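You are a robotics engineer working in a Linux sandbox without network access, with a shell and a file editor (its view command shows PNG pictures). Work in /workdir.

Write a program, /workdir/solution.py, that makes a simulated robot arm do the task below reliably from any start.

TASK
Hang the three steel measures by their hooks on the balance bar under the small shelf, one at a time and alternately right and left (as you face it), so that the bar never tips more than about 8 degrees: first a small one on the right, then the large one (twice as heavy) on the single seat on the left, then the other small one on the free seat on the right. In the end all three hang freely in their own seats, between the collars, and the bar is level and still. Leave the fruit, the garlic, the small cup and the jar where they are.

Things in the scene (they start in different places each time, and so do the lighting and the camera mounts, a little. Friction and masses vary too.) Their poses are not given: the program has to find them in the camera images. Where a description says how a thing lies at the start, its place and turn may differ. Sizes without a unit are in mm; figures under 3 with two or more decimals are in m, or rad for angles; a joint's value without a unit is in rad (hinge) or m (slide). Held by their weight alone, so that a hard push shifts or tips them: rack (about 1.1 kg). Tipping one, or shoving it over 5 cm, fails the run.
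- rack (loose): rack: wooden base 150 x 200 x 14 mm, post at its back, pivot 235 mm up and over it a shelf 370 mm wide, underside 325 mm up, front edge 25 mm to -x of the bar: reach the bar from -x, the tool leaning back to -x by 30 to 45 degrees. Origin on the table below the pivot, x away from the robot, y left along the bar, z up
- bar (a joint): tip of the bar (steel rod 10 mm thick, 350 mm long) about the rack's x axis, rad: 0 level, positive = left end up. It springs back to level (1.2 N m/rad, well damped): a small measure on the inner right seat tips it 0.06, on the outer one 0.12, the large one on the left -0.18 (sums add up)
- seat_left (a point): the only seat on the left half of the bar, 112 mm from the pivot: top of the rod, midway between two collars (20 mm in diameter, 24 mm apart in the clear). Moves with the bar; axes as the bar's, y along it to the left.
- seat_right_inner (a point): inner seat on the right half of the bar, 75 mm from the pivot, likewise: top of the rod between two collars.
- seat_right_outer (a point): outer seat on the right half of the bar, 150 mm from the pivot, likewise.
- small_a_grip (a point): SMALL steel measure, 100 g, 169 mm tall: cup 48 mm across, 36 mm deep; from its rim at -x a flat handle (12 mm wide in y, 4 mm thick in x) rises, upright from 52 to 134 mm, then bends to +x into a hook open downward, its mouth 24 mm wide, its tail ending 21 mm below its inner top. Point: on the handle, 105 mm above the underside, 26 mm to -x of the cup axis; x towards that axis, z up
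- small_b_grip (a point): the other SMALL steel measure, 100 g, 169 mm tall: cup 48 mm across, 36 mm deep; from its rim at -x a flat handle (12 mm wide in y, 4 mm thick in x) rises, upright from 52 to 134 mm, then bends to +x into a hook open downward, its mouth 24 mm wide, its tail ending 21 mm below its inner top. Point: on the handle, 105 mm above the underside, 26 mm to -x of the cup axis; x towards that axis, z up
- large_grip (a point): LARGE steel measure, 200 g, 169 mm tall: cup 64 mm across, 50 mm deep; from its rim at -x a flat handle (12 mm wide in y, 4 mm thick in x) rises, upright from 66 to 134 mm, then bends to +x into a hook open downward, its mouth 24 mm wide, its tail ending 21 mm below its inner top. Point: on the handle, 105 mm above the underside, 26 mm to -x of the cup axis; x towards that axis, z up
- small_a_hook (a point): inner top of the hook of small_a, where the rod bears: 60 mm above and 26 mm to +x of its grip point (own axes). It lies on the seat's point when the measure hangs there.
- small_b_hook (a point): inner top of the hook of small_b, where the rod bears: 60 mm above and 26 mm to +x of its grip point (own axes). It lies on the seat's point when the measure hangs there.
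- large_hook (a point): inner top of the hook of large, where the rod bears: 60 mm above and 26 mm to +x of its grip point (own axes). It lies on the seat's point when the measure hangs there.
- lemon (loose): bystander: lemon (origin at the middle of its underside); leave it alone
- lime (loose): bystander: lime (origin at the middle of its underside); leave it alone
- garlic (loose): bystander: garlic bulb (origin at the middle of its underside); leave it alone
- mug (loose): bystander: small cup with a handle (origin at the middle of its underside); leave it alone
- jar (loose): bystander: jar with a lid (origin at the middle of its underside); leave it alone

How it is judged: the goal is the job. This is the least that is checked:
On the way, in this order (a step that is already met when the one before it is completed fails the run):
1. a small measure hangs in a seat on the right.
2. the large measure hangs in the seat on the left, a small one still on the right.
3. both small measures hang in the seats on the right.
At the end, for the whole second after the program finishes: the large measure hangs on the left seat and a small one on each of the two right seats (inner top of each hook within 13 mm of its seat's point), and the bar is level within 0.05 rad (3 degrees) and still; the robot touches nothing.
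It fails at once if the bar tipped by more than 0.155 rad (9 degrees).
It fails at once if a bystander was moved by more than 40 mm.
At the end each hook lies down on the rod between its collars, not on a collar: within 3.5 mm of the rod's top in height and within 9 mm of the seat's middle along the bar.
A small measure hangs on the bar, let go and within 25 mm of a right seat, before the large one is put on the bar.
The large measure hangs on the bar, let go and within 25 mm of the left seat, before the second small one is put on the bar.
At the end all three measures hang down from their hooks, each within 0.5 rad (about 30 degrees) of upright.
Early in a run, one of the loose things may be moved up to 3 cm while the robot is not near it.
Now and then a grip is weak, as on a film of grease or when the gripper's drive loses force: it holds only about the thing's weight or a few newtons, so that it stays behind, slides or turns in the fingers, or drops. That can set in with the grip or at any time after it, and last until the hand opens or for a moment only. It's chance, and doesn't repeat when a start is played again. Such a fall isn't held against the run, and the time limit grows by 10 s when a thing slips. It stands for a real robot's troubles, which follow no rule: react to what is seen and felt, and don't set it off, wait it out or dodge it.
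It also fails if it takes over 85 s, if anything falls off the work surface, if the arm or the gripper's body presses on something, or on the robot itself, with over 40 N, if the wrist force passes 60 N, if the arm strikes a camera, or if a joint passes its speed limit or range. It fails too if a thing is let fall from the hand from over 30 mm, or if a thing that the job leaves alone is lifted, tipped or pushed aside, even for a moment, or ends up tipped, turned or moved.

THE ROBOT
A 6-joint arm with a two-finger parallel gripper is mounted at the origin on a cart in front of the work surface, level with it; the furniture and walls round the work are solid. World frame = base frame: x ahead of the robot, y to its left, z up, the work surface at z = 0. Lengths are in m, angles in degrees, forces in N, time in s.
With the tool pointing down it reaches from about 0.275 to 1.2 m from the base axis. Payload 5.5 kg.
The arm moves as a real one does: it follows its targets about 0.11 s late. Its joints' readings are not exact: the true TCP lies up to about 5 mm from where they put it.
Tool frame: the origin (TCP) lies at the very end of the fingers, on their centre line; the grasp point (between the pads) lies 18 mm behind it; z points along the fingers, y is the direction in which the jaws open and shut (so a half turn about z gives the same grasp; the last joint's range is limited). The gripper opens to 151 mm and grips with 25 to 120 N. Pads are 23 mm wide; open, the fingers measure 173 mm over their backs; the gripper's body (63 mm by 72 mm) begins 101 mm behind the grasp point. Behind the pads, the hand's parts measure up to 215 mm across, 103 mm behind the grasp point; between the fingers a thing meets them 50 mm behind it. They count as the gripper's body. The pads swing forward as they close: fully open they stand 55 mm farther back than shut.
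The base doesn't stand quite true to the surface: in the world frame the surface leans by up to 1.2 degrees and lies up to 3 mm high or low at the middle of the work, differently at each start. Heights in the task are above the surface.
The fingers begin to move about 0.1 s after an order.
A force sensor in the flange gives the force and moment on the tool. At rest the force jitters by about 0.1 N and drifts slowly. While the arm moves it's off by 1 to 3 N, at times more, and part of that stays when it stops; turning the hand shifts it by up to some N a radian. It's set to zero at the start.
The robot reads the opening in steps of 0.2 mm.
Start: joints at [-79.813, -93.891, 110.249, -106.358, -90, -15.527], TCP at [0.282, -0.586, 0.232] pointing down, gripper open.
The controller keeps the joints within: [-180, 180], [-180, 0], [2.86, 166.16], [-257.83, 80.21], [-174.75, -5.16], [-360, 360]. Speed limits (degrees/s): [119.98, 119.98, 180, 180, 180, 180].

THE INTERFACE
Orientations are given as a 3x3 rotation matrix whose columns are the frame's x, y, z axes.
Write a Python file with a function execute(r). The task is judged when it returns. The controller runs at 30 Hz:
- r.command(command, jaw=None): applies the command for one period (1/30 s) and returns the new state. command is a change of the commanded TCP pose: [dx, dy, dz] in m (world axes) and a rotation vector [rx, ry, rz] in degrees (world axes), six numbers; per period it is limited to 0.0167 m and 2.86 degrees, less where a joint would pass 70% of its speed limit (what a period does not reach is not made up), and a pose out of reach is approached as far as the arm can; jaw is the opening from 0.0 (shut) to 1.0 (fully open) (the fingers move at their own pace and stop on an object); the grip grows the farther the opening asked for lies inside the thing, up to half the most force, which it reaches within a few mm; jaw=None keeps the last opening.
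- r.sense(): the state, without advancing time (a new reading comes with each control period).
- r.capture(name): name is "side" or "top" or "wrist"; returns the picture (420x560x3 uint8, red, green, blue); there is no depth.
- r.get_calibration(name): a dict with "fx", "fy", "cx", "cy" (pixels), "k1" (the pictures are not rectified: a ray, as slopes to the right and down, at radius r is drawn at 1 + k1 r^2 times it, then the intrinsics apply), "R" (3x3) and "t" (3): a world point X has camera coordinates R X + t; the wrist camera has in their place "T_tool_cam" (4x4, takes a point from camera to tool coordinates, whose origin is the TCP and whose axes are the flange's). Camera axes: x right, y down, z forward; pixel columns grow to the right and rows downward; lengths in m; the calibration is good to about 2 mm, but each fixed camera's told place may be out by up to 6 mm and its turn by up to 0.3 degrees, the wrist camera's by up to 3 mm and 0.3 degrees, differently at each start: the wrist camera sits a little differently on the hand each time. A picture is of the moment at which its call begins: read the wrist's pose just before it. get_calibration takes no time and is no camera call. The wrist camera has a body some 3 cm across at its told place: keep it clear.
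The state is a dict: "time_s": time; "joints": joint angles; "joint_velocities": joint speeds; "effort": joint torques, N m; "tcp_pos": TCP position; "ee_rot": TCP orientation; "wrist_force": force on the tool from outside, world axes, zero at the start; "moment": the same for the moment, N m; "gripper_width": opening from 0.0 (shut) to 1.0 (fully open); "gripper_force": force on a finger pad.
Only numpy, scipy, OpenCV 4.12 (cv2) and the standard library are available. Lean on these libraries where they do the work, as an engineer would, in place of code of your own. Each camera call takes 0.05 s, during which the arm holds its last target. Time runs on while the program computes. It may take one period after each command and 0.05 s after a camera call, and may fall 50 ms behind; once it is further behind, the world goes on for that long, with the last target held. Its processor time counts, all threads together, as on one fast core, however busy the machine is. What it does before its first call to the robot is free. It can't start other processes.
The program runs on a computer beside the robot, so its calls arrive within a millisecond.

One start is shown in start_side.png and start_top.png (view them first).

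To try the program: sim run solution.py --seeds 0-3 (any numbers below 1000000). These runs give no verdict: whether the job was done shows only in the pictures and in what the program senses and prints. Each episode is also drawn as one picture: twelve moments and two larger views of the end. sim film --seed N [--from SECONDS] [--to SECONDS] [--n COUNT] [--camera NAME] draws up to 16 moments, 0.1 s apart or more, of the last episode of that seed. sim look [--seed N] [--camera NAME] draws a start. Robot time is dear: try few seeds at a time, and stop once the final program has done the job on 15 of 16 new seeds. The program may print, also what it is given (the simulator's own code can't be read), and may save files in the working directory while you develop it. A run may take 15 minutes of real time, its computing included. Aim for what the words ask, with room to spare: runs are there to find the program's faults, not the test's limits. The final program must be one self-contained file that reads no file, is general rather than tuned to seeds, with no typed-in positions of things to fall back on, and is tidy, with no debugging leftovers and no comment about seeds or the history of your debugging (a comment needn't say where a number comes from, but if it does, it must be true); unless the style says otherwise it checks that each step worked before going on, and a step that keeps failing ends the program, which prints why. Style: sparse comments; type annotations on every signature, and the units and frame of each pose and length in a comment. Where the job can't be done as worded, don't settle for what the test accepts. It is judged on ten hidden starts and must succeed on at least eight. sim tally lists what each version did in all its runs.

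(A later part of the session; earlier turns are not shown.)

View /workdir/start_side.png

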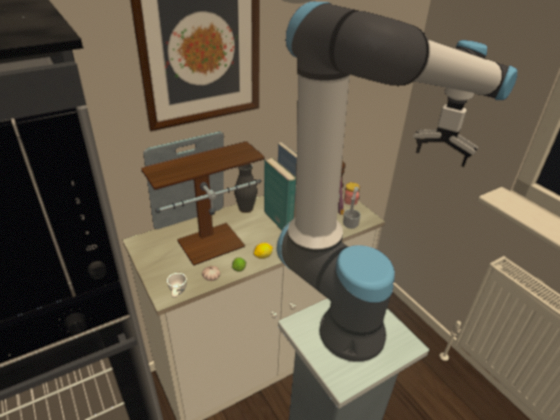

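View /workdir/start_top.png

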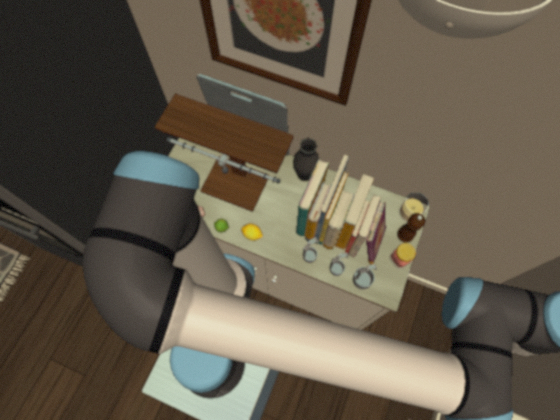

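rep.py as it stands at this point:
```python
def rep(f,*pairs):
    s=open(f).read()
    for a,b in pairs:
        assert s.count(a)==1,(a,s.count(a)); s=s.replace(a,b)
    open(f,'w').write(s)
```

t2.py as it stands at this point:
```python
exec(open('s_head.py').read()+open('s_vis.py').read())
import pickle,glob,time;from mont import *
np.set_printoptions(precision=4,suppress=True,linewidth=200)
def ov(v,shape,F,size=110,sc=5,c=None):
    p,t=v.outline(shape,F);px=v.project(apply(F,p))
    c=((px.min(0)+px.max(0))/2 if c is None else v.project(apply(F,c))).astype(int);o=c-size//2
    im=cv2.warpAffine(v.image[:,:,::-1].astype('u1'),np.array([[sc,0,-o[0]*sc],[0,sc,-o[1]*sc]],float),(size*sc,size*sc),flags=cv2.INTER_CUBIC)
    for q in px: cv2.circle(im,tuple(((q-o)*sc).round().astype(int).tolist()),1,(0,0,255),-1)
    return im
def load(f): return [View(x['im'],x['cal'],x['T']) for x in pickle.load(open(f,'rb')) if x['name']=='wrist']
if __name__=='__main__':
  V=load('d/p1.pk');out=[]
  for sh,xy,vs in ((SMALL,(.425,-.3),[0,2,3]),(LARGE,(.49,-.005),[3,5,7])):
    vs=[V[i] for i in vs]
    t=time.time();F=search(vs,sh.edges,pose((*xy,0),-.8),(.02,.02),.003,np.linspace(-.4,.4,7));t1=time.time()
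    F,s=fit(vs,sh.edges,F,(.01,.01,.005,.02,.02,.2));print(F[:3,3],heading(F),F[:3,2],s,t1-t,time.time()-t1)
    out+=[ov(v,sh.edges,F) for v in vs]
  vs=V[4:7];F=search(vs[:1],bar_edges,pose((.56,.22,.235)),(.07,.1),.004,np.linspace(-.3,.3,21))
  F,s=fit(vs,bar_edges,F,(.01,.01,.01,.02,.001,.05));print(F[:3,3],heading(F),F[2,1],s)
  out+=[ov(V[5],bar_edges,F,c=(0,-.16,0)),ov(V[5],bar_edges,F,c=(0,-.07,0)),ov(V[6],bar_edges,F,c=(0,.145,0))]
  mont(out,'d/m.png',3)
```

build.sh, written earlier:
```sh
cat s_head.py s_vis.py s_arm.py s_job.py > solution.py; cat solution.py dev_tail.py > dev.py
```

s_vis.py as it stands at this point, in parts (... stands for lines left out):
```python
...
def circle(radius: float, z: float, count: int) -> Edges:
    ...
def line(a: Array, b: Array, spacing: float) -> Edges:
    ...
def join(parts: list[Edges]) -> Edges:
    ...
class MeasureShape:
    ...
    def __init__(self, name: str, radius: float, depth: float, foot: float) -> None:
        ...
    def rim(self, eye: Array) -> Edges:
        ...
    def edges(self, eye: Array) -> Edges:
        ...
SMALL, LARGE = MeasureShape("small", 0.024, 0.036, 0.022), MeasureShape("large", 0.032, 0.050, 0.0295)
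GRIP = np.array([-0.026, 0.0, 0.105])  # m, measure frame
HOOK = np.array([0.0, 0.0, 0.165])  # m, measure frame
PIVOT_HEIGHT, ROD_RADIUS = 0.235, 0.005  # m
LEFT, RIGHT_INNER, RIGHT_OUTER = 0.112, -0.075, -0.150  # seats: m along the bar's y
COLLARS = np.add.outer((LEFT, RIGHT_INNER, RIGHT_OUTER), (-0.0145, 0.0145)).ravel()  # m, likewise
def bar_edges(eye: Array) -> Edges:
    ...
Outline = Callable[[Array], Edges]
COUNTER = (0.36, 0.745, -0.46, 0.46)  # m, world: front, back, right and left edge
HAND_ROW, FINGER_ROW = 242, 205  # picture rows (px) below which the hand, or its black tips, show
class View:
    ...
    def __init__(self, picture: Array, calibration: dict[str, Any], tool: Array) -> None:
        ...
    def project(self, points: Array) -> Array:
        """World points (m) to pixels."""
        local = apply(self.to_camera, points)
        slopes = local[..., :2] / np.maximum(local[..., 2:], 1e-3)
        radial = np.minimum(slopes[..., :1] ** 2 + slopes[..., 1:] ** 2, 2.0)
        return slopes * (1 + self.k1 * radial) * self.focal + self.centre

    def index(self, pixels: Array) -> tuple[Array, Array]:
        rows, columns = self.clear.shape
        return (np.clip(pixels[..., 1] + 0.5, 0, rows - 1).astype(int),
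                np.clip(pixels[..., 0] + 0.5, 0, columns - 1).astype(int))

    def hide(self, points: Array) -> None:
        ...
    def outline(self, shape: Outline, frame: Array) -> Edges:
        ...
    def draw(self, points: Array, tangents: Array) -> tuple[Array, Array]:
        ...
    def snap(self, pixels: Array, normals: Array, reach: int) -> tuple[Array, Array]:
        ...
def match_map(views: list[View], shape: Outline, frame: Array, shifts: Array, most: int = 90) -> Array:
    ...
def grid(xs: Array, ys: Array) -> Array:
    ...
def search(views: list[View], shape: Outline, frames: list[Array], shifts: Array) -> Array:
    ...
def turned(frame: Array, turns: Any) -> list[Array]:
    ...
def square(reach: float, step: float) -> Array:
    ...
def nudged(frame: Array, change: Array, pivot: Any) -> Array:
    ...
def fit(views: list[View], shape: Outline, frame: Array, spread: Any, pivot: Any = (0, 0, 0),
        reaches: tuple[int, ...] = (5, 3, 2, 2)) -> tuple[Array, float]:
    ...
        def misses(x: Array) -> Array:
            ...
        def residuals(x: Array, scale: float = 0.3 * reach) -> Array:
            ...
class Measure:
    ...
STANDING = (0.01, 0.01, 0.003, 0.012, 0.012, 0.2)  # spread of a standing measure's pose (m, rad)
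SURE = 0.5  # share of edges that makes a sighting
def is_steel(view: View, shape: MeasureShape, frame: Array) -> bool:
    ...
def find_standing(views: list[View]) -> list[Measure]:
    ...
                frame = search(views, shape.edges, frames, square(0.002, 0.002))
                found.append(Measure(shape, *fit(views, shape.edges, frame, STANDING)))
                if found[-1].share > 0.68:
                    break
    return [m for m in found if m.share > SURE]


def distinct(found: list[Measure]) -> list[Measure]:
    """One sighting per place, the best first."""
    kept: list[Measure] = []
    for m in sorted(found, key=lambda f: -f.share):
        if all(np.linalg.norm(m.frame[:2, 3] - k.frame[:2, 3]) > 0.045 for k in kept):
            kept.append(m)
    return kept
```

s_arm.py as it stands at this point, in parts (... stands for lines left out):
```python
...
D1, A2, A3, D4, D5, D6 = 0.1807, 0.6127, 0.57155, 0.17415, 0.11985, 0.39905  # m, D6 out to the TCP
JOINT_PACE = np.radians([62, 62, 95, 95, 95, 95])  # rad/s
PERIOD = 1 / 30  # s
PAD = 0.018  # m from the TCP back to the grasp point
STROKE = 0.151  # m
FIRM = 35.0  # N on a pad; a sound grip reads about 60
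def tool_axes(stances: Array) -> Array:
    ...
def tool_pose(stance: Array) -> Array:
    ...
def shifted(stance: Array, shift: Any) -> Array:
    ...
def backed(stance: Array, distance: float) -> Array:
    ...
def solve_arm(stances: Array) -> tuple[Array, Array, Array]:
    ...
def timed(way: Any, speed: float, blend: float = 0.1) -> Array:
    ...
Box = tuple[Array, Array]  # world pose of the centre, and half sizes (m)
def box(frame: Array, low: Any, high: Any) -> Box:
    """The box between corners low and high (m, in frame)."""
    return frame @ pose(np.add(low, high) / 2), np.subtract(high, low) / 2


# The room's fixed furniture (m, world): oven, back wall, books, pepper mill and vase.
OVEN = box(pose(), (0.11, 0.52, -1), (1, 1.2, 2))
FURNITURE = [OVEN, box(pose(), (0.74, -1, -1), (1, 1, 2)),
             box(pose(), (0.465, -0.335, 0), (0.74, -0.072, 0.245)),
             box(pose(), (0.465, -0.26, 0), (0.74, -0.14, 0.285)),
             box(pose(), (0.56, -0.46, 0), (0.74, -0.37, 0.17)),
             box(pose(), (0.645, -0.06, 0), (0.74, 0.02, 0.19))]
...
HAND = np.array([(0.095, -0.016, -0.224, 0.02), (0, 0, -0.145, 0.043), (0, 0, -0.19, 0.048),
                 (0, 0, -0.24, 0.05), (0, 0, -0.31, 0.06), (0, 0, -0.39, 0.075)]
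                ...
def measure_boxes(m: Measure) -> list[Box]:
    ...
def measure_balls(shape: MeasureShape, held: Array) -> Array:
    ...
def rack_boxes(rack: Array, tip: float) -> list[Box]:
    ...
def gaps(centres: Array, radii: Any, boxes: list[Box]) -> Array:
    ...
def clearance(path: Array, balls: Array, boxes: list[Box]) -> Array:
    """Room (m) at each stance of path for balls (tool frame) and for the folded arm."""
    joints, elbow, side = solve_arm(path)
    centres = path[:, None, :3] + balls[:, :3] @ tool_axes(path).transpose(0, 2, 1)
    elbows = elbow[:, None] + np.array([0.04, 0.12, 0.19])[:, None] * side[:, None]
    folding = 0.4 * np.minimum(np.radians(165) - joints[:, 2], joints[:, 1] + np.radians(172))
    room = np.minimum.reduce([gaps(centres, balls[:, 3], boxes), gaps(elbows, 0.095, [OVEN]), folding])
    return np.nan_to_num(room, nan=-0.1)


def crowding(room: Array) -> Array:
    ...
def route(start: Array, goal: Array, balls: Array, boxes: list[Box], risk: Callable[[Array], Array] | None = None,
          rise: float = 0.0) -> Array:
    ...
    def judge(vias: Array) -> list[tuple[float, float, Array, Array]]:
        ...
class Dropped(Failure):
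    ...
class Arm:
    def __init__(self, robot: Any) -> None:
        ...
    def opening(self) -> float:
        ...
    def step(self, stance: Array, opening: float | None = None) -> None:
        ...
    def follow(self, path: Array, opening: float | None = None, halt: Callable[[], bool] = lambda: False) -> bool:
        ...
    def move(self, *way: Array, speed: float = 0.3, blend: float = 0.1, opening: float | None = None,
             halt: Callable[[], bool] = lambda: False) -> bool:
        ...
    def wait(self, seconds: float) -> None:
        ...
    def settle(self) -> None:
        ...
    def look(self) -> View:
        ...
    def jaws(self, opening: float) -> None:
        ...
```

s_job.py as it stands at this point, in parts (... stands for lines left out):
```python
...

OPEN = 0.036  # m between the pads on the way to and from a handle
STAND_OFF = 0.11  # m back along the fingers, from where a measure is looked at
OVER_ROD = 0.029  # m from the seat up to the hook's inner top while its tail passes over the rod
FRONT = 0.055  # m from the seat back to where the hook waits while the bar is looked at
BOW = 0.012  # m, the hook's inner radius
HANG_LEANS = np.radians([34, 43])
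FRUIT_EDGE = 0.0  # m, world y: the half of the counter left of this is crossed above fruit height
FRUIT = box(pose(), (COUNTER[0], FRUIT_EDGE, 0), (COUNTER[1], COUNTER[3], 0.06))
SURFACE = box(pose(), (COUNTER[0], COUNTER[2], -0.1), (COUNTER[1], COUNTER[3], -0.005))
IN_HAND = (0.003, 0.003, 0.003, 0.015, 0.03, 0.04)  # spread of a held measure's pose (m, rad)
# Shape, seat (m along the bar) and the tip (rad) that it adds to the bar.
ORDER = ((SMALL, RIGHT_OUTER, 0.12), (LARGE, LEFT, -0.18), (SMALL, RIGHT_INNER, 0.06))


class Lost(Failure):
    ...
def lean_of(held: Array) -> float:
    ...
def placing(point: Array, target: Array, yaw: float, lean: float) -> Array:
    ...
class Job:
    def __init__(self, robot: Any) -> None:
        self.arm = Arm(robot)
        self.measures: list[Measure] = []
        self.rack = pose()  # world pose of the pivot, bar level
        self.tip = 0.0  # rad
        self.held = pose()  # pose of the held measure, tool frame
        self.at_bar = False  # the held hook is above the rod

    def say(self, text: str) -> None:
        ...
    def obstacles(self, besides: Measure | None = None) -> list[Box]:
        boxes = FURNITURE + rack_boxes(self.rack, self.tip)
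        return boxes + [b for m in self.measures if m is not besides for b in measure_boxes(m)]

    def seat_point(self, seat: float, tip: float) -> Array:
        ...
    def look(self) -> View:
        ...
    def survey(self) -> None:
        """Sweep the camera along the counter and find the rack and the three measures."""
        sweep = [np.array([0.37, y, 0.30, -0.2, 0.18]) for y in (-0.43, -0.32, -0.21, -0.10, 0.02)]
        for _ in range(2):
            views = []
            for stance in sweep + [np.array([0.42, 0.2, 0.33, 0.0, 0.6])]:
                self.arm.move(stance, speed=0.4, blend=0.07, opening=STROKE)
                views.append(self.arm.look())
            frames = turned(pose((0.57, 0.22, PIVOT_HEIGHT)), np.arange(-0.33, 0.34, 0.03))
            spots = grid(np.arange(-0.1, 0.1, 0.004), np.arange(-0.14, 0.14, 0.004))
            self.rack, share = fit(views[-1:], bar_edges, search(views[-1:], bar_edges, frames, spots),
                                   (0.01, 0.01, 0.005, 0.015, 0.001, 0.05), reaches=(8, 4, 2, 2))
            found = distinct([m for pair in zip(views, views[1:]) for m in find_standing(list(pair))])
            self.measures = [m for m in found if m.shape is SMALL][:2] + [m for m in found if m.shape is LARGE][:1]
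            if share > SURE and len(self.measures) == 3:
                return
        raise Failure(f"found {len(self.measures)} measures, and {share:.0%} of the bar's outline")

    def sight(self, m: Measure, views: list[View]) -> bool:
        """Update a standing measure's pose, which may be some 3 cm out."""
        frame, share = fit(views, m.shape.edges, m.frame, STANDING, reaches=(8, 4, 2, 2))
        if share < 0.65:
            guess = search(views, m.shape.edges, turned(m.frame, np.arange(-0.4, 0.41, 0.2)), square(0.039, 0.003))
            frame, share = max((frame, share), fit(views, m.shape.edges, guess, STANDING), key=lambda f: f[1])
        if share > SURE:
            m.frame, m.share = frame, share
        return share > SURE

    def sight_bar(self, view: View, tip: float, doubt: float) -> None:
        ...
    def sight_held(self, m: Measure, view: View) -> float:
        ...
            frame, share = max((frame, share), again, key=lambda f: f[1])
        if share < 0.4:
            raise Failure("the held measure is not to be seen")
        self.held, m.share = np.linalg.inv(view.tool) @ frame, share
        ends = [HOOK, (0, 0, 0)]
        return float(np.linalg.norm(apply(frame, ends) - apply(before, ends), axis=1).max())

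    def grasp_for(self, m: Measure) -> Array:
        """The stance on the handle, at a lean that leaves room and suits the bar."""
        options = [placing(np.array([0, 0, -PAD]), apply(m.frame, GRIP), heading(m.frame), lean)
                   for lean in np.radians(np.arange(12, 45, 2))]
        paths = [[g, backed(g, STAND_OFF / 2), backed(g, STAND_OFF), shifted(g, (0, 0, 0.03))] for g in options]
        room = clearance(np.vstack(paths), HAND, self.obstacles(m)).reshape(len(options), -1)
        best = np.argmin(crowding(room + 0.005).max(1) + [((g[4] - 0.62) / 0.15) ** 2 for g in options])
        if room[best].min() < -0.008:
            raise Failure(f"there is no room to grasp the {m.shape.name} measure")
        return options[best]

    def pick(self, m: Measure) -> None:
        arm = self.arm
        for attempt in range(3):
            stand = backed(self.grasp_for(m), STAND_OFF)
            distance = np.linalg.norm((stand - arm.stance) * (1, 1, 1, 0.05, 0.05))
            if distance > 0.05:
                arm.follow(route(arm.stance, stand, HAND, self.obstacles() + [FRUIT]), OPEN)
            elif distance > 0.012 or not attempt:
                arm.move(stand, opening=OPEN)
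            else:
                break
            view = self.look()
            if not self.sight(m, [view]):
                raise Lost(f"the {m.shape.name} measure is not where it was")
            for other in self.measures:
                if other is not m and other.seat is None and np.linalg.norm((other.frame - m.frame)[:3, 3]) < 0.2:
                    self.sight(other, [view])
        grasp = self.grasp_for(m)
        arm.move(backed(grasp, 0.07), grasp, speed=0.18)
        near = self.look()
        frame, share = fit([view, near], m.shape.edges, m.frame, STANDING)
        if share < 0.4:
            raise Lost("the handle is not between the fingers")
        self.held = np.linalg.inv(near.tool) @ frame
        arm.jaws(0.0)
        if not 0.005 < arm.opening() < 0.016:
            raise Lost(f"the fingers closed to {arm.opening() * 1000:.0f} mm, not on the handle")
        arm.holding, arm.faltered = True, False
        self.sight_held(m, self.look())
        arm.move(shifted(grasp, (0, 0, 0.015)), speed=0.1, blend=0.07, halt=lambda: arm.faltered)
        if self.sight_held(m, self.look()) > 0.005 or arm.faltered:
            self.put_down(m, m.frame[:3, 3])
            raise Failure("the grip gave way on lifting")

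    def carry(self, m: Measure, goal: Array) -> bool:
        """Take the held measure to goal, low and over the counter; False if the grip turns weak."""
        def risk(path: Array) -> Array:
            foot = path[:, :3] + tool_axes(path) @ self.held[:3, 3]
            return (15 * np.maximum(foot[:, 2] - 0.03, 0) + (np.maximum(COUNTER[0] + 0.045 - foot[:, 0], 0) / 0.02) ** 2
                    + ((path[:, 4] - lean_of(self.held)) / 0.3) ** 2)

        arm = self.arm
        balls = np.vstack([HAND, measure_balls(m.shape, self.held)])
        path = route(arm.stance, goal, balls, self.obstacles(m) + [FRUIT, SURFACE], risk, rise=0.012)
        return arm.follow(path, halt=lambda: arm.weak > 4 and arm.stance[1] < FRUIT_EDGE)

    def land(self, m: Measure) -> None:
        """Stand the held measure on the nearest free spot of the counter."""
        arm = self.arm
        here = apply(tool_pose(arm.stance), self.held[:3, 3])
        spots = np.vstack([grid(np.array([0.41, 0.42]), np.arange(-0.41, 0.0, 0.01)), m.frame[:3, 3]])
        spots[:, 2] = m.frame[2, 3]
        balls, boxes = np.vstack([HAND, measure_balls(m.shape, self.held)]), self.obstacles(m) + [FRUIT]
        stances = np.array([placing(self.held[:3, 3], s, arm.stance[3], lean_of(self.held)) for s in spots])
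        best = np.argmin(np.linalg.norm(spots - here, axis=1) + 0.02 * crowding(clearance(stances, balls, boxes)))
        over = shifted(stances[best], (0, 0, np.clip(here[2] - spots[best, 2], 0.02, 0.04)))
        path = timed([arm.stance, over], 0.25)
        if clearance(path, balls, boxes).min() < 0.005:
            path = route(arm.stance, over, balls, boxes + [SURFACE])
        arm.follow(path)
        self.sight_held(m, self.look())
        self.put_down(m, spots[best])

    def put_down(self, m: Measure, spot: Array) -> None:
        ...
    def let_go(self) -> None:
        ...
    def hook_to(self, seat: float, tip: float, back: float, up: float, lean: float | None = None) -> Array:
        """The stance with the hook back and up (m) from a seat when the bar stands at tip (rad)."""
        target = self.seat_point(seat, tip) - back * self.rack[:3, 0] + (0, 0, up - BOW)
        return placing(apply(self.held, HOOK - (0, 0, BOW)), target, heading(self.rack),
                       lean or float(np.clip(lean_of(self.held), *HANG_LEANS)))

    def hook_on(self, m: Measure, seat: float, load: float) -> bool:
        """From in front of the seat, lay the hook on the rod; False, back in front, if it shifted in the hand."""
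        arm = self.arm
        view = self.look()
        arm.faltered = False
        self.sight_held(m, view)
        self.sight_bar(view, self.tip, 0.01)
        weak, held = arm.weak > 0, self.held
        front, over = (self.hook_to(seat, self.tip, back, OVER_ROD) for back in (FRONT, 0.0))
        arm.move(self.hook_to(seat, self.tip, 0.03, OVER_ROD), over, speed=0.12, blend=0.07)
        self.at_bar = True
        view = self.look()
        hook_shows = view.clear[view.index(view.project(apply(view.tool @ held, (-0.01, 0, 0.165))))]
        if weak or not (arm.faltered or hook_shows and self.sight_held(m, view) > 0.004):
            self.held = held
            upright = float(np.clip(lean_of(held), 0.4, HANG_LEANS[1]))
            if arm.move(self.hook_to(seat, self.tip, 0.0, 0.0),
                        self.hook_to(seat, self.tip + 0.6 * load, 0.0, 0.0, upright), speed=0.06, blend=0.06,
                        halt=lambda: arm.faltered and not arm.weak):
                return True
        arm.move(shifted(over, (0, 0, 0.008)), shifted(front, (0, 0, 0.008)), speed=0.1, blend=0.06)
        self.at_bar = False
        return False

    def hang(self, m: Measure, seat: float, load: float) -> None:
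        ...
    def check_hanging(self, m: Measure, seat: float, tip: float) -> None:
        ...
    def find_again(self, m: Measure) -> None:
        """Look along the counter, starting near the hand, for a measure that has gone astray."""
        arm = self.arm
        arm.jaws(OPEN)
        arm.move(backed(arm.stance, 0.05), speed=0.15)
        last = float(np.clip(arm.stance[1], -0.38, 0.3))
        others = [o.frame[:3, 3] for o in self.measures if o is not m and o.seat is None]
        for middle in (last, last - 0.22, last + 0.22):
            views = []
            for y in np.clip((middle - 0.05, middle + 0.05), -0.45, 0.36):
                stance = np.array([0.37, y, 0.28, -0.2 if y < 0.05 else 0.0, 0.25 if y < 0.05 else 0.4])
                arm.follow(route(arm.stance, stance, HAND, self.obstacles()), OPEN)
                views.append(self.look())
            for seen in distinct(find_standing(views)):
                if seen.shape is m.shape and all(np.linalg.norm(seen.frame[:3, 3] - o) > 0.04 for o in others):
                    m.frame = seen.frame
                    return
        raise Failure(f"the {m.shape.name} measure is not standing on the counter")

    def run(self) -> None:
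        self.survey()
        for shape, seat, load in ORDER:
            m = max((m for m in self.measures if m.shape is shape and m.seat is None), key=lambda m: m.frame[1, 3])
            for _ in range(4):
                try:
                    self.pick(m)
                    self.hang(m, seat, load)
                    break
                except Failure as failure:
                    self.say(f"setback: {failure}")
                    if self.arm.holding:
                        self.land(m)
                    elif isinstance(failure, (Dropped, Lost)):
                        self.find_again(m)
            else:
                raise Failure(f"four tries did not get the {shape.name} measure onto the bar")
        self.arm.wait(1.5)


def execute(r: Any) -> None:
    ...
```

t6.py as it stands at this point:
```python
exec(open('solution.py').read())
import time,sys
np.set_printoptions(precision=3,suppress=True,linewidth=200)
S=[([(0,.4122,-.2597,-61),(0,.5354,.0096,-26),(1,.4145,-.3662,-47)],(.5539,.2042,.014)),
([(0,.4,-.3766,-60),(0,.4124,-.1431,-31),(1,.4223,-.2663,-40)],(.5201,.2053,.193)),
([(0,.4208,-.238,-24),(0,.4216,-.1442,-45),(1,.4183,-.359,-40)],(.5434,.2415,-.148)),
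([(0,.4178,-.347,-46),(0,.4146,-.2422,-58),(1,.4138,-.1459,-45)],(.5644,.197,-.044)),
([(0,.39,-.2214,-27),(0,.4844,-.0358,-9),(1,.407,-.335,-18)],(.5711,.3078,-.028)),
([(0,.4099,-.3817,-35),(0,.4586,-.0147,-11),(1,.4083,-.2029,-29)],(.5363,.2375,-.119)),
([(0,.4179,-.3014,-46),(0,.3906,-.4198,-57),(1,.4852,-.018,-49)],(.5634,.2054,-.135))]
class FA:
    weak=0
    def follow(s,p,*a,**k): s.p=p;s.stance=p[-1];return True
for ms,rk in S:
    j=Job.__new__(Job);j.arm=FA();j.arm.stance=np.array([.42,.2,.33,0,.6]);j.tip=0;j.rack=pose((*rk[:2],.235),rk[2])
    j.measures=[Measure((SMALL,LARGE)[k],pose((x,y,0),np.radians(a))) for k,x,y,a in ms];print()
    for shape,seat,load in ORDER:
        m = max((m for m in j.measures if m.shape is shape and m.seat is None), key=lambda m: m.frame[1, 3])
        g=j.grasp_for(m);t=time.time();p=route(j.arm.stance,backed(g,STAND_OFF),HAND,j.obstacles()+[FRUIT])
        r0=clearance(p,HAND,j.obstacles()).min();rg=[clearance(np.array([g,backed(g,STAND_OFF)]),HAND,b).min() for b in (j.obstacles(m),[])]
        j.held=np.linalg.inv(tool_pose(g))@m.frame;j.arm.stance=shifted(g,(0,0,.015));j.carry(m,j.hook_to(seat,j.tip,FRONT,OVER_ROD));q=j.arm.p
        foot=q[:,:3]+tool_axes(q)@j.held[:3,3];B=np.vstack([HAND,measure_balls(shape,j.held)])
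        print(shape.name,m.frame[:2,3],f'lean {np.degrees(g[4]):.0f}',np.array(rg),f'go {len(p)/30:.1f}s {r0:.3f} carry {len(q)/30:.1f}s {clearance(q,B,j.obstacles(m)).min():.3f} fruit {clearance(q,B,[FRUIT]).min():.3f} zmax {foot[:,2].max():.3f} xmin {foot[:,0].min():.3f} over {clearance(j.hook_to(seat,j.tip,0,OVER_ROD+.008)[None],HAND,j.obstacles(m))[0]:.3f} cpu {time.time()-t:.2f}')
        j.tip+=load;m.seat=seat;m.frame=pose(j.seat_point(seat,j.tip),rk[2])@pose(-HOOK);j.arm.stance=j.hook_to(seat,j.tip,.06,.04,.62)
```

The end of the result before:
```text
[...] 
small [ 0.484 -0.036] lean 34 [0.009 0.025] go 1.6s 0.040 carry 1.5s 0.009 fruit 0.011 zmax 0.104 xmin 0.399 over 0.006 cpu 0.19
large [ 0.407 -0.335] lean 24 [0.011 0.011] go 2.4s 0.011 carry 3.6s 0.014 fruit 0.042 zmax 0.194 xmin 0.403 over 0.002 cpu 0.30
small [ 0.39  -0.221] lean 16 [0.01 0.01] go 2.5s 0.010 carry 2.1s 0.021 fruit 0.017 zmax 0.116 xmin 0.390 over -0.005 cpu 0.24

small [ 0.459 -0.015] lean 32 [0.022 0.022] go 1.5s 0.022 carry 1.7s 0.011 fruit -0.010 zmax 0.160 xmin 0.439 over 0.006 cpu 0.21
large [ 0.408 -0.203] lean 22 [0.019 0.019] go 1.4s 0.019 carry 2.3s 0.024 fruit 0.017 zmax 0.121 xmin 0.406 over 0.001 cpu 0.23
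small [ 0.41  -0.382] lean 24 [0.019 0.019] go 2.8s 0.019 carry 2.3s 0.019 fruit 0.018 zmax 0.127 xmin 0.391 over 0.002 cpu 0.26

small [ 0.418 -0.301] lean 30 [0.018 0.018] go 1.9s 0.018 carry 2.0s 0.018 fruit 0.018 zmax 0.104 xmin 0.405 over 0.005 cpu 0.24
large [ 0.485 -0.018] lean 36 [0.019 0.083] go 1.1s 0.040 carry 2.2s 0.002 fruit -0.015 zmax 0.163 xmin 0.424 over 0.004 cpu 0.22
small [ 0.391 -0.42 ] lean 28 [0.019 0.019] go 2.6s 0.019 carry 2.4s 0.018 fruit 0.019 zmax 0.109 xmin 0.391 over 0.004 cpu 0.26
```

```bash
cd /workdir; python3 - <<'E'
from rep import rep
rep('s_vis.py',('''    def index(self''','''    def on_plane(self, pixels: Array, height: float) -> Array:
        """Where the rays of pixels meet the level plane at height (m, world)."""
        matrix = np.c_[np.vstack([np.diag(self.focal), (0, 0)]), np.r_[self.centre, 1]]
        slopes = cv2.undistortPoints(pixels.astype(float)[:, None], matrix, np.array([self.k1, 0, 0, 0]))[:, 0]
        rays = np.c_[slopes, np.ones(len(slopes))] @ self.camera[:3, :3].T
        return self.camera[:3, 3] + rays * (height - self.camera[2, 3]) / rays[:, 2:]

    def index(self'''),
('def distinct(','''def find_fruit(view: View) -> list[Array]:
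    """Outlines (m, world) of the yellow and green things left of the books."""
    red, green, blue = cv2.split(view.image)
    mask = (np.minimum(red, green) - blue > 0.3 * green + 12) & (green > 0.76 * red) & view.clear
    contours = cv2.findContours(mask.astype(np.uint8), cv2.RETR_EXTERNAL, cv2.CHAIN_APPROX_SIMPLE)[0]
    outlines = [view.on_plane(c[:, 0], 0.03) for c in contours if cv2.contourArea(c) > 150]
    return [o for o in outlines if o[:, 1].min() > -0.07]


def distinct('''))
rep('s_arm.py',("gaps(elbows, 0.095","gaps(elbows, 0.085"),("(0.74, -0.37, 0.17)),\n","(0.74, -0.37, 0.17)),\n"))
rep('s_job.py',
('''FRUIT_EDGE = 0.0  # m, world y: the half of the counter left of this is crossed above fruit height
FRUIT = box(pose(), (COUNTER[0], FRUIT_EDGE, 0), (COUNTER[1], COUNTER[3], 0.06))
''','''# Parts of the counter (m, world) that are crossed only above the height of a bystander.
NO_LOW = [box(pose(), (COUNTER[0], 0.1, 0), (COUNTER[1], COUNTER[3], 0.06)),
          box(pose(), (0.475, COUNTER[2], 0), (COUNTER[1], -0.36, 0.085))]
'''),
("        self.rack = pose()","        self.fruit: list[Box] = []\n        self.rack = pose()"),
("FURNITURE + rack_boxes","FURNITURE + NO_LOW + self.fruit + rack_boxes"),
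("self.obstacles() + [FRUIT])","self.obstacles())"),("[FRUIT, SURFACE]","[SURFACE]"),("self.obstacles(m) + [FRUIT]\n","self.obstacles(m)\n"),
("arm.stance[1] < FRUIT_EDGE","np.linalg.norm((goal - arm.stance)[:2]) > 0.1 and arm.stance[1] < 0.06"),
("            found = distinct([m for pair","            self.fruit = []\n            self.note_fruit(views[-2])\n            found = distinct([m for pair"),
("    def sight(self",'''    def note_fruit(self, view: View) -> None:
        self.fruit += [box(pose(), (*o.min(0)[:2], 0), (*o.max(0)[:2], 0.055))
                       for o in find_fruit(view) if o[:, 1].min() < 0.1]

    def sight(self'''),
("        grasp = self.grasp_for(m)\n","        if m.frame[1, 3] > -0.1:\n            self.note_fruit(view)\n        grasp = self.grasp_for(m)[1]\n"),
("backed(self.grasp_for(m), STAND_OFF)","backed(self.grasp_for(m)[1], STAND_OFF)"),
('''m: Measure) -> Array:
        """The stance on the handle, at a lean that leaves room and suits the bar."""''','''m: Measure) -> tuple[float, Array]:
        """The cost and stance of the grasp on the handle whose lean leaves room and suits the bar."""'''),
('''        best = np.argmin(crowding(room + 0.005).max(1) + [((g[4] - 0.62) / 0.15) ** 2 for g in options])
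        if room[best].min() < -0.008:
            raise Failure(f"there is no room to grasp the {m.shape.name} measure")
        return options[best]
''','''        costs = crowding(room + 0.005).max(1) + [((g[4] - 0.62) / 0.15) ** 2 for g in options]
        return float(costs.min()), options[costs.argmin()]
'''),
("        arm.move(backed(grasp, 0.07), grasp","        if clearance(grasp[None], HAND, self.obstacles(m))[0] < -0.008:\n            raise Failure(f\"there is no room to grasp the {m.shape.name} measure\")\n        arm.move(backed(grasp, 0.07), grasp"),
('''        target = self.seat_point(seat, tip) - back * self.rack[:3, 0] + (0, 0, up - BOW)
        return placing(apply(self.held, HOOK - (0, 0, BOW)), target, heading(self.rack),
                       lean or float(np.clip(lean_of(self.held), *HANG_LEANS)))
''','''        target = self.seat_point(seat, tip) - back * self.rack[:3, 0] - (0, 0, BOW)
        return placing(apply(self.held, HOOK - (0, 0, BOW + up)), target, heading(self.rack),
                       lean or float(np.clip(lean_of(self.held), *HANG_LEANS)))
'''),
("back and up (m) from a seat when","back and up its own axis (m) from a seat when"),
('''            m = max((m for m in self.measures if m.shape is shape and m.seat is None), key=lambda m: m.frame[1, 3])
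''','''            m = min((m for m in self.measures if m.shape is shape and m.seat is None),
                    key=lambda m: self.grasp_for(m)[0] - 25 * m.frame[1, 3])
'''),
("shifted(over, (0, 0, 0.008)), shifted(front, (0, 0, 0.008))","shifted(over, (0, 0, 0.004)), shifted(front, (0, 0, 0.004))"),
)
rep('t6.py',("m = max((m for m in j.measures if m.shape is shape and m.seat is None), key=lambda m: m.frame[1, 3])","m = min((m for m in j.measures if m.shape is shape and m.seat is None), key=lambda m: j.grasp_for(m)[0]-25*m.frame[1, 3])"),("g=j.grasp_for(m);","g=j.grasp_for(m)[1];"),("j.obstacles()+[FRUIT]","j.obstacles()"),("[FRUIT]","j.fruit"),("j.tip=0;","j.tip=0;j.fruit=[box(pose(),(.39,.04,0),(.45,.11,.055))];"),("OVER_ROD+.008)[None],HAND,j.obstacles(m))[0]:.3f}","OVER_ROD)[None],HAND,j.obstacles(m))[0]:.3f} rel {clearance(j.hook_to(seat,j.tip+.6*load,0,0,max(.4,g[4]))[None],HAND,j.obstacles(m))[0]:.3f}"))
E
sh build.sh; python3 t6.py; python3 - <<'E'
from t2 import *
for f in sorted(glob.glob('d/sv_*.pk')):
    V=load(f);print([(o.min(0)[:2],o.max(0)[:2]) for o in find_fruit(V[3])])
E
```

```text

small [0.535 0.01 ] lean 36 [0.032 0.061] go 1.1s 0.056 carry 1.0s 0.020 fruit 0.037 zmax 0.104 xmin 0.501 over 0.012 rel 0.028 cpu 0.19
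large [ 0.414 -0.366] lean 26 [0.009 0.015] go 1.7s 0.015 carry 3.4s 0.009 fruit 0.068 zmax 0.196 xmin 0.400 over 0.008 rel 0.019 cpu 0.30
small [ 0.412 -0.26 ] lean 36 [0.028 0.038] go 2.0s 0.042 carry 1.9s 0.015 fruit 0.015 zmax 0.108 xmin 0.391 over 0.011 rel 0.020 cpu 0.25

small [ 0.412 -0.143] lean 28 [0.04 0.04] go 1.7s 0.048 carry 1.4s 0.021 fruit 0.021 zmax 0.105 xmin 0.388 over 0.009 rel 0.021 cpu 0.22
large [ 0.422 -0.266] lean 28 [0.029 0.029] go 1.3s 0.022 carry 2.3s 0.010 fruit 0.016 zmax 0.118 xmin 0.399 over 0.009 rel 0.020 cpu 0.26
small [ 0.4   -0.377] lean 36 [0.042 0.05 ] go 2.3s 0.043 carry 2.1s 0.019 fruit 0.056 zmax 0.135 xmin 0.400 over 0.011 rel 0.020 cpu 0.26

small [ 0.422 -0.144] lean 34 [0.023 0.023] go 1.4s 0.054 carry 1.4s 0.019 fruit 0.024 zmax 0.104 xmin 0.397 over 0.011 rel 0.026 cpu 0.21
large [ 0.418 -0.359] lean 24 [0.014 0.014] go 1.9s 0.014 carry 3.4s 0.018 fruit 0.052 zmax 0.192 xmin 0.397 over 0.007 rel 0.016 cpu 0.30
small [ 0.421 -0.238] lean 18 [0.028 0.028] go 2.3s 0.028 carry 1.9s 0.016 fruit 0.016 zmax 0.113 xmin 0.399 over 0.005 rel 0.010 cpu 0.25

small [ 0.418 -0.347] lean 26 [0.008 0.015] go 2.1s 0.015 carry 2.4s 0.008 fruit 0.024 zmax 0.200 xmin 0.400 over 0.008 rel 0.019 cpu 0.26
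large [ 0.414 -0.146] lean 34 [0.02 0.02] go 1.1s 0.043 carry 2.0s 0.019 fruit 0.019 zmax 0.117 xmin 0.412 over 0.010 rel 0.025 cpu 0.23
small [ 0.415 -0.242] lean 36 [0.029 0.033] go 1.9s 0.044 carry 1.8s 0.021 fruit 0.021 zmax 0.109 xmin 0.397 over 0.011 rel 0.020 cpu 0.24

small [ 0.484 -0.036] lean 34 [0.009 0.025] go 1.6s 0.040 carry 1.2s 0.009 fruit 0.018 zmax 0.104 xmin 0.484 over 0.011 rel 0.026 cpu 0.20
large [ 0.407 -0.335] lean 26 [0.014 0.014] go 2.3s 0.014 carry 3.5s 0.019 fruit 0.038 zmax 0.206 xmin 0.401 over 0.008 rel 0.019 cpu 0.31
small [ 0.39  -0.221] lean 16 [0.02 0.02] go 2.5s 0.017 carry 2.1s 0.018 fruit 0.018 zmax 0.115 xmin 0.390 over 0.005 rel 0.009 cpu 0.26

small [ 0.459 -0.015] lean 32 [0.022 0.022] go 1.5s 0.022 carry 1.1s 0.019 fruit 0.019 zmax 0.106 xmin 0.402 over 0.011 rel 0.025 cpu 0.19
large [ 0.408 -0.203] lean 22 [0.029 0.029] go 1.4s 0.029 carry 2.3s 0.022 fruit 0.026 zmax 0.120 xmin 0.408 over 0.007 rel 0.014 cpu 0.24
small [ 0.41  -0.382] lean 26 [0.016 0.016] go 2.9s 0.016 carry 2.3s 0.019 fruit 0.020 zmax 0.112 xmin 0.403 over 0.008 rel 0.015 cpu 0.28

small [ 0.418 -0.301] lean 32 [0.017 0.017] go 1.9s 0.017 carry 2.1s 0.018 fruit 0.021 zmax 0.104 xmin 0.399 over 0.011 rel 0.025 cpu 0.25
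large [ 0.485 -0.018] lean 36 [0.019 0.083] go 1.1s 0.042 carry 1.8s 0.012 fruit 0.012 zmax 0.117 xmin 0.437 over 0.010 rel 0.027 cpu 0.20
small [ 0.391 -0.42 ] lean 30 [0.016 0.016] go 2.6s 0.016 carry 2.3s 0.018 fruit 0.018 zmax 0.109 xmin 0.391 over 0.010 rel 0.017 cpu 0.27
[(array([0.3847, 0.036 ]), array([0.4587, 0.0907]))]
[(array([0.4082, 0.1092]), array([0.4505, 0.1388])), (array([ 0.413 , -0.0093]), array([0.4728, 0.0526]))]
[(array([0.4226, 0.0039]), array([0.4954, 0.0593]))]
[(array([0.3927, 0.1392]), array([0.4289, 0.1725])), (array([0.3923, 0.0366]), array([0.4493, 0.1039]))]
[(array([0.4143, 0.1347]), array([0.457 , 0.1755])), (array([0.417 , 0.0315]), array([0.4718, 0.1054]))]
[(array([0.4672, 0.0498]), array([0.5433, 0.1041]))]
```

```bash
cd /workdir; cat >> dev_tail.py <<'E'
    w=[(s['time_s'],s['gripper_force']) for s,c,h in LOG['st'] if h and s['gripper_force']<50]
    if w: print('WEAK',' '.join(f'{t:.1f}:{f:.0f}' for t,f in w[::max(1,len(w)//15)]))
E
sh build.sh; sim run dev.py --seeds 6-13 > d/out.txt; grep -v 'sight v.*True\|d=[01]\.\|drawn' d/out.txt | cut -c1-220
```

```text
seed 6: ran (44.79 s, 3.98 s of it while the program computed)
  peaks (forces smoothed over 0.04 s; joint_speed as a share of its limit): {'wrist_N': 5.14, 'joint_speed': 0.53}
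  printed:
    log 234956
      5.9 s    [survey v5] small 0.81 [ 0.4071 -0.2114  0.0022] -27 | small 0.69 [ 0.4844 -0.0358  0.0023] -9 | large 0.82 [ 0.407  -0.335   0.0031] -18 rack [0.5711 0.3078 0.2352] -0.028
     14.8 s    [sight_bar v10] 0.76 [0.5685 0.3086 0.2381] -0.029 tip -0.002
     18.2 s    [sight_bar v12] 0.77 [0.5684 0.309  0.2382] -0.029 tip 0.124
     18.2 s  small measure let go [ 1.4 -1.4 -2.4] mm from its seat, bar at +0.124 rad
     18.2 s    [check_hanging v12] 0.73 up [-0.0086 -0.0629  0.998 ]
     27.2 s    [sight_bar v17] 0.82 [0.5669 0.3097 0.242 ] -0.025 tip 0.130
     30.7 s    [sight_bar v19] 0.73 [0.5659 0.3105 0.2434] -0.023 tip -0.037
     30.7 s  large measure let go [ 0.9 -1.1 -1.6] mm from its seat, bar at -0.037 rad
     30.7 s    [check_hanging v19] 0.87 up [-0.0015 -0.0102  0.9999]
     38.2 s    [sight_bar v24] 0.78 [0.5667 0.3093 0.2418] -0.013 tip -0.022
     41.9 s    [sight_bar v26] 0.81 [0.5666 0.309  0.2419] -0.012 tip 0.030
     41.9 s  small measure let go [ 1.4 -0.9 -2.4] mm from its seat, bar at +0.030 rad
     41.9 s    [check_hanging v26] 0.82 up [-0.0065 -0.0248  0.9997]
     43.5 s  done
seed 7: ran (43.05 s, 3.43 s of it while the program computed)
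  peaks (forces smoothed over 0.04 s; joint_speed as a share of its limit): {'wrist_N': 5.56, 'joint_speed': 0.53}
  printed:
    log 202889
      6.0 s    [survey v5] small 0.78 [ 0.4099 -0.3817 -0.0023] -35 | small 0.70 [ 0.4586 -0.0147  0.0026] -11 | large 0.71 [ 0.4083 -0.2029 -0.0032] -29 rack [0.5363 0.2375 0.2362] -0.119
     14.1 s    [sight_bar v10] 0.76 [0.5344 0.2391 0.2392] -0.121 tip -0.000
     17.5 s    [sight_bar v12] 0.76 [0.5342 0.2395 0.2397] -0.118 tip 0.120
     17.5 s  small measure let go [ 0.6 -0.4 -1.8] mm from its seat, bar at +0.120 rad
     17.5 s    [check_hanging v12] 0.69 up [-0.0532 -0.092   0.9943]
     24.8 s    [sight_bar v17] 0.76 [0.5337 0.24   0.2431] -0.115 tip 0.124
     28.3 s    [sight_bar v19] 0.73 [0.5327 0.2414 0.2451] -0.112 tip -0.037
     28.3 s  large measure let go [ 2.4 -1.  -0.7] mm from its seat, bar at -0.037 rad
     28.3 s    [check_hanging v19] 0.85 up [-0.0037  0.0085  1.    ]
     36.6 s    [sight_bar v24] 0.75 [0.5324 0.2402 0.244 ] -0.105 tip -0.023
     40.1 s    [sight_bar v26] 0.75 [0.5323 0.2398 0.2441] -0.103 tip 0.032
     40.1 s  small measure let go [ 1.1 -0.9 -2.5] mm from its seat, bar at +0.032 rad
     40.1 s    [check_hanging v26] 0.77 up [-0.0355 -0.0346  0.9988]
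     41.8 s  done
seed 8: ran (48.45 s, 2.93 s of it while the program computed)
  peaks (forces smoothed over 0.04 s; joint_speed as a share of its limit): {'wrist_N': 5.85, 'joint_speed': 0.52}
  printed:
    log 190973
      5.9 s    [survey v5] small 0.85 [ 0.4128 -0.2257  0.0002] -53 | small 0.82 [ 0.4152 -0.3052 -0.0004] -48 | large 0.79 [ 0.4036 -0.402   0.0013] -37 rack [0.5279 0.2982 0.2372] 0.055
     12.0 s    [sight_held v9] 0.73 d=5.1 grip [ -2.7  -0.4 -16.6] lean 37.9/36 F 15 w 11.3
     13.8 s  setback: the grip gave way on lifting
     16.1 s    [sight_held v12] 0.65 d=2.1 grip [ -0.3  -0.2 -18.8] lean 35.6/36 F 61 w 9.1
     18.8 s    [sight_held v14] 0.68 d=2.9 grip [ -0.4  -0.3 -20.8] lean 36.8/36 F 60 w 9.1
     18.8 s    [sight_bar v14] 0.81 [0.5277 0.2984 0.2357] 0.056 tip 0.001
     22.3 s    [sight_bar v16] 0.81 [0.5278 0.2984 0.2355] 0.055 tip 0.122
     22.3 s  small measure let go [ 0.1  0.2 -3.7] mm from its seat, bar at +0.122 rad
     22.3 s    [check_hanging v16] 0.81 up [-0.0418 -0.0427  0.9982]
     30.9 s    [sight_bar v21] 0.85 [0.5271 0.3    0.2369] 0.056 tip 0.125
     34.5 s    [sight_bar v23] 0.76 [0.5267 0.3    0.2372] 0.053 tip -0.046
     34.5 s  large measure let go [ 0.7 -0.4 -1.1] mm from its seat, bar at -0.046 rad
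     34.5 s    [check_hanging v23] 0.92 up [-0.0043  0.0055  1.    ]
     39.0 s    [sight_held v26] 0.85 d=2.2 grip [ -0.5  -0.6 -18.8] lean 36.1/36 F 61 w 9.1
     42.2 s    [sight_bar v28] 0.79 [0.5274 0.2992 0.2368] 0.057 tip -0.038
     45.5 s    [sight_bar v30] 0.74 [0.5274 0.299  0.2367] 0.057 tip 0.011
     45.5 s  small measure let go [ 0.2 -0.2 -3.9] mm from its seat, bar at +0.011 rad
     45.5 s    [check_hanging v30] 0.88 up [-0.0529 -0.      0.9986]
     47.1 s  done
    WEAK 11.5:49 11.6:22 11.6:17 11.6:16 11.7:16 11.7:15 11.7:15 11.8:15 11.8:15 11.8:15 11.9:15 11.9:15 11.9:15 12.0:15 12.0:15 12.1:15 12.1:15 12.1:15 12.2:15 12.2:15 12.2:15 12.3:15 12.3:15 12.3:15 12.4:15 12.4:15 12.
seed 9: ran (44.62 s, 3.9 s of it while the program computed)
  peaks (forces smoothed over 0.04 s; joint_speed as a share of its limit): {'wrist_N': 5.59, 'joint_speed': 0.52}
  printed:
    log 213800
      6.0 s    [survey v5] small 0.79 [ 0.4009 -0.3345  0.0042] -30 | small 0.74 [ 0.459  -0.033   0.0017] -19 | large 0.82 [ 0.4111 -0.2303  0.0004] -29 rack [0.5113 0.2169 0.2367] 0.046
     11.9 s    [sight_held v8] 0.71 d=4.7 grip [  0.    1.3 -18.3] lean 34.5/34 F 60 w 9.1
     14.2 s    [sight_bar v10] 0.81 [0.5096 0.2163 0.2347] 0.048 tip 0.001
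     17.7 s    [sight_bar v12] 0.74 [0.5096 0.2164 0.234 ] 0.044 tip 0.123
     17.7 s  small measure let go [ 1.2 -1.6 -2.3] mm from its seat, bar at +0.123 rad
     17.7 s    [check_hanging v12] 0.69 up [-0.0151 -0.0406  0.9991]
     24.4 s    [sight_bar v17] 0.86 [0.5107 0.2181 0.2362] 0.046 tip 0.127
     28.0 s    [sight_bar v19] 0.76 [0.5101 0.2185 0.237 ] 0.044 tip -0.044
     28.0 s  large measure let go [ 0.5 -0.9 -2.2] mm from its seat, bar at -0.044 rad
     28.0 s    [check_hanging v19] 0.88 up [-0.0141  0.0109  0.9998]
     35.7 s    [sight_bar v24] 0.81 [0.5101 0.2169 0.2356] 0.048 tip -0.039
     36.7 s    [sight_held v25] 0.65 d=12.5 grip [ 10.9   2.9 -21.5] lean 19.4/34 F 60 w 9.1
     37.9 s    [sight_held v26] 0.57 d=18.2 grip [-1.5  4.3 -9. ] lean 16.5/34 F 60 w 9.1
     37.9 s    [sight_bar v26] 0.77 [0.5101 0.2167 0.2356] 0.049 tip -0.038
     41.7 s    [sight_bar v28] 0.78 [0.5101 0.2168 0.2357] 0.047 tip 0.004
     41.7 s  small measure let go [ 1.5  1.7 -3.4] mm from its seat, bar at +0.004 rad
     41.7 s    [check_hanging v28] 0.85 up [-0.0242 -0.0034  0.9997]
     43.3 s  done
seed 10: ran (53.42 s, 4.25 s of it while the program computed)
  peaks (forces smoothed over 0.04 s; joint_speed as a share of its limit): {'wrist_N': 5.61, 'joint_speed': 0.53}
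  printed:
    log 198355
      5.9 s    [survey v5] small 0.81 [ 0.4191 -0.1493 -0.0002] -32 | small 0.77 [ 0.405  -0.2556 -0.0012] -22 | large 0.78 [ 0.4185 -0.3601 -0.003 ] -43 rack [0.54   0.2038 0.2385] -0.103
     14.8 s    [sight_bar v10] 0.73 [0.5392 0.2029 0.2369] -0.104 tip 0.001
     18.3 s    [sight_bar v12] 0.80 [0.5391 0.2029 0.2369] -0.106 tip 0.122
     18.3 s  small measure let go [-0.2  1.  -2.7] mm from its seat, bar at +0.122 rad
     18.3 s    [check_hanging v12] 0.83 up [-0.039  -0.0461  0.9982]
     22.6 s    [sight_held v16] 0.89 d=2.3 grip [ -0.7  -1.4 -15.5] lean 23.1/22 F 60 w 9.1
     27.1 s    [sight_bar v18] 0.86 [0.5403 0.2047 0.2381] -0.103 tip 0.125
     30.6 s    [sight_bar v20] 0.72 [0.5403 0.2048 0.2379] -0.100 tip -0.055
     30.6 s  large measure let go [ 0.7  0.9 -2.2] mm from its seat, bar at -0.055 rad
     30.6 s    [check_hanging v20] 0.92 up [-0.0177  0.043   0.9989]
     35.4 s    [sight_held v24] 0.84 d=4.3 grip [ -1.3  -1.5 -17.1] lean 18.8/16 F 14 w 11.3
     37.3 s  setback: the grip gave way on lifting
     42.4 s    [sight_bar v29] 0.74 [0.5395 0.2035 0.238 ] -0.101 tip -0.053
     43.3 s    [sight_held v30] 0.80 d=9.1 grip [  4.   -0.5 -22.6] lean 19.7/34 F 60 w 9.1
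     44.5 s    [sight_held v31] 0.83 d=10.8 grip [ -1.5  -1.1 -14.6] lean 14.8/34 F 60 w 9.1
     44.5 s    [sight_bar v31] 0.70 [0.5395 0.2033 0.2379] -0.099 tip -0.050
     45.6 s    [sight_held v32] 0.66 d=9.6 grip [ -0.7  -0.4 -15.3] lean 20.2/34 F 60 w 9.1
     46.8 s    [sight_held v33] 0.83 d=9.6 grip [ -2.   -1.2 -12.4] lean 14.9/34 F 60 w 9.1
     46.8 s    [sight_bar v33] 0.75 [0.5395 0.2034 0.2379] -0.100 tip -0.052
     50.5 s    [sight_bar v35] 0.76 [0.5394 0.2035 0.2381] -0.101 tip -0.004
     50.5 s  small measure let go [ 1.1  3.1 -1.9] mm from its seat, bar at -0.004 rad
     50.5 s    [check_hanging v35] 0.84 up [0.0562 0.0043 0.9984]
     52.1 s  done
    WEAK 35.1:23 35.1:16 35.1:14 35.2:14 35.2:14 35.2:14 35.3:14 35.3:14 35.3:14 35.4:14 35.5:14 35.5:14 35.5:14 35.6:14 35.6:14 35.6:14 35.7:14 35.7:14 35.7:14 35.8:14 35.8:14 35.8:14 35.9:14 35.9:14
seed 11: ran (49.03 s, 3.54 s of it while the program computed)
  peaks (forces smoothed over 0.04 s; joint_speed as a share of its limit): {'wrist_N': 3.88, 'joint_speed': 0.52}
  printed:
    log 211814
      6.0 s    [survey v5] small 0.83 [ 0.4108 -0.2224 -0.0021] -28 | small 0.77 [ 0.3999 -0.3931 -0.0005] -34 | large 0.74 [ 0.51   -0.0248 -0.0054] -33 rack [0.5573 0.3138 0.2319] -0.073
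     12.8 s    [sight_held v9] 0.83 d=10.4 grip [  0.5   0.9 -20.7] lean 24.6/20 F 34 w 10.2
     15.0 s  setback: the grip gave way on lifting
     20.2 s    [sight_bar v14] 0.77 [0.557  0.3151 0.2307] -0.072 tip -0.001
     23.8 s    [sight_bar v16] 0.77 [0.5569 0.315  0.2309] -0.071 tip 0.114
     23.8 s  small measure let go [ 1.  -1.  -2.6] mm from its seat, bar at +0.114 rad
     23.8 s    [check_hanging v16] 0.75 up [-0.0298 -0.039   0.9988]
     27.4 s    [sight_held v20] 0.86 d=2.0 grip [ -1.3   0.7 -17.4] lean 35.5/36 F 60 w 8.9
     30.0 s    [sight_bar v21] 0.81 [0.5563 0.3168 0.2322] -0.072 tip 0.115
     33.4 s    [sight_bar v23] 0.76 [0.5558 0.3169 0.2328] -0.078 tip -0.054
     33.4 s  large measure let go [ 1.  -0.9 -2.2] mm from its seat, bar at -0.054 rad
     33.4 s    [check_hanging v23] 0.87 up [-0.036   0.0182  0.9992]
     38.9 s    [sight_held v26] 0.76 d=2.0 grip [  0.1   1.2 -14.7] lean 32.4/32 F 60 w 8.9
     42.7 s    [sight_bar v28] 0.81 [0.5567 0.3159 0.2319] -0.074 tip -0.049
     46.1 s    [sight_bar v30] 0.84 [0.5567 0.3157 0.2319] -0.073 tip 0.004
     46.1 s  small measure let go [ 1.3 -0.3 -2.9] mm from its seat, bar at +0.004 rad
     46.1 s    [check_hanging v30] 0.82 up [-0.0547  0.011   0.9984]
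     47.7 s  done
    WEAK 12.4:40 12.4:34 12.5:34 12.6:34 12.6:34 12.7:34 12.8:34 13.0:34 13.1:34 13.1:34 13.2:34 13.3:34 13.3:34 13.4:34 13.5:34 13.5:34 13.6:34
seed 12: ran (44.04 s, 2.79 s of it while the program computed)
  peaks (forces smoothed over 0.04 s; joint_speed as a share of its limit): {'wrist_N': 5.16, 'joint_speed': 0.52}
  printed:
    log 225974
      6.0 s    [survey v5] small 0.81 [ 0.4259 -0.2881  0.0038] -56 | small 0.79 [ 0.4173 -0.1465  0.0016] -47 | large 0.77 [ 0.4118 -0.377   0.0053] -39 rack [0.5484 0.3222 0.2397] 0.107
     13.8 s    [sight_bar v10] 0.79 [0.5476 0.3219 0.2387] 0.107 tip -0.001
     17.2 s    [sight_bar v12] 0.79 [0.5477 0.3219 0.2384] 0.108 tip 0.121
     17.2 s  small measure let go [ 1.4 -0.9 -2.8] mm from its seat, bar at +0.121 rad
     17.2 s    [check_hanging v12] 0.84 up [-0.0457 -0.0342  0.9984]
     26.3 s    [sight_held v17] 0.93 d=2.4 grip [  1.3  -0.8 -18.8] lean 23.4/34 F 60 w 9.1
     26.3 s    [sight_bar v17] 0.84 [0.5476 0.3236 0.239 ] 0.108 tip 0.122
     29.9 s    [sight_bar v19] 0.70 [0.5474 0.324  0.2391] 0.103 tip -0.054
     29.9 s  large measure let go [ 0.6 -1.1 -1.9] mm from its seat, bar at -0.054 rad
     29.9 s    [check_hanging v19] 0.89 up [-0.0327  0.0153  0.9993]
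     37.8 s    [sight_held v24] 0.74 d=4.0 grip [ -3.9  -0.7 -17.2] lean 35.7/35 F 63 w 8.9
     37.8 s    [sight_bar v24] 0.78 [0.5477 0.3226 0.2392] 0.107 tip -0.048
     41.1 s    [sight_bar v26] 0.78 [0.5476 0.3225 0.2392] 0.108 tip -0.001
     41.1 s  small measure let go [ 1.9  0.4 -3.6] mm from its seat, bar at -0.001 rad
     41.1 s    [check_hanging v26] 0.91 up [-0.0339  0.0053  0.9994]
     42.7 s  done
    WEAK 36.4:23 36.5:9 36.5:7
seed 13: ran (41.49 s, 2.89 s of it while the program computed)
  peaks (forces smoothed over 0.04 s; joint_speed as a share of its limit): {'wrist_N': 3.63, 'joint_speed': 0.53}
  printed:
    log 220215
      5.9 s    [survey v5] small 0.85 [ 0.4899 -0.0165 -0.0019] -35 | small 0.80 [ 0.4105 -0.3356  0.    ] -46 | large 0.79 [ 0.4167 -0.222  -0.0011] -40 rack [0.5463 0.2322 0.2396] -0.083
     11.0 s    [sight_held v8] 0.71 d=3.6 grip [ -0.7   1.7 -19.8] lean 36.9/36 F 60 w 9.1
     11.7 s    [sight_held v9] 0.71 d=2.0 grip [ -0.2   1.7 -21.7] lean 36.8/36 F 60 w 9.1
     13.0 s    [sight_bar v10] 0.79 [0.5454 0.2321 0.2379] -0.082 tip 0.002
     16.5 s    [sight_bar v12] 0.78 [0.5451 0.2322 0.2382] -0.080 tip 0.119
     16.5 s  small measure let go [ 1.7 -2.2 -2.8] mm from its seat, bar at +0.119 rad
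     16.5 s    [check_hanging v12] 0.73 up [-0.0175 -0.0511  0.9985]
     20.5 s    [sight_held v16] 0.77 d=2.0 grip [ -0.8   1.6 -16.5] lean 34.3/34 F 60 w 8.9
     24.1 s    [sight_bar v18] 0.87 [0.545  0.2339 0.2402] -0.078 tip 0.124
     27.5 s    [sight_bar v20] 0.75 [0.5447 0.2341 0.2406] -0.076 tip -0.050
     27.5 s  large measure let go [ 1.3 -0.7 -2.7] mm from its seat, bar at -0.050 rad
     27.5 s    [check_hanging v20] 0.91 up [-0.0209  0.0284  0.9994]
     32.0 s    [sight_held v23] 0.82 d=2.6 grip [ -0.6   1.8 -17.4] lean 26.7/26 F 60 w 9.1
     35.1 s    [sight_bar v25] 0.76 [0.5449 0.2328 0.2399] -0.075 tip -0.048
     38.6 s    [sight_bar v27] 0.79 [0.5448 0.2327 0.2399] -0.075 tip 0.006
     38.6 s  small measure let go [ 1.4 -1.1 -3. ] mm from its seat, bar at +0.006 rad
     38.6 s    [check_hanging v27] 0.82 up [-0.019  -0.0095  0.9998]
     40.2 s  done
8 run
```

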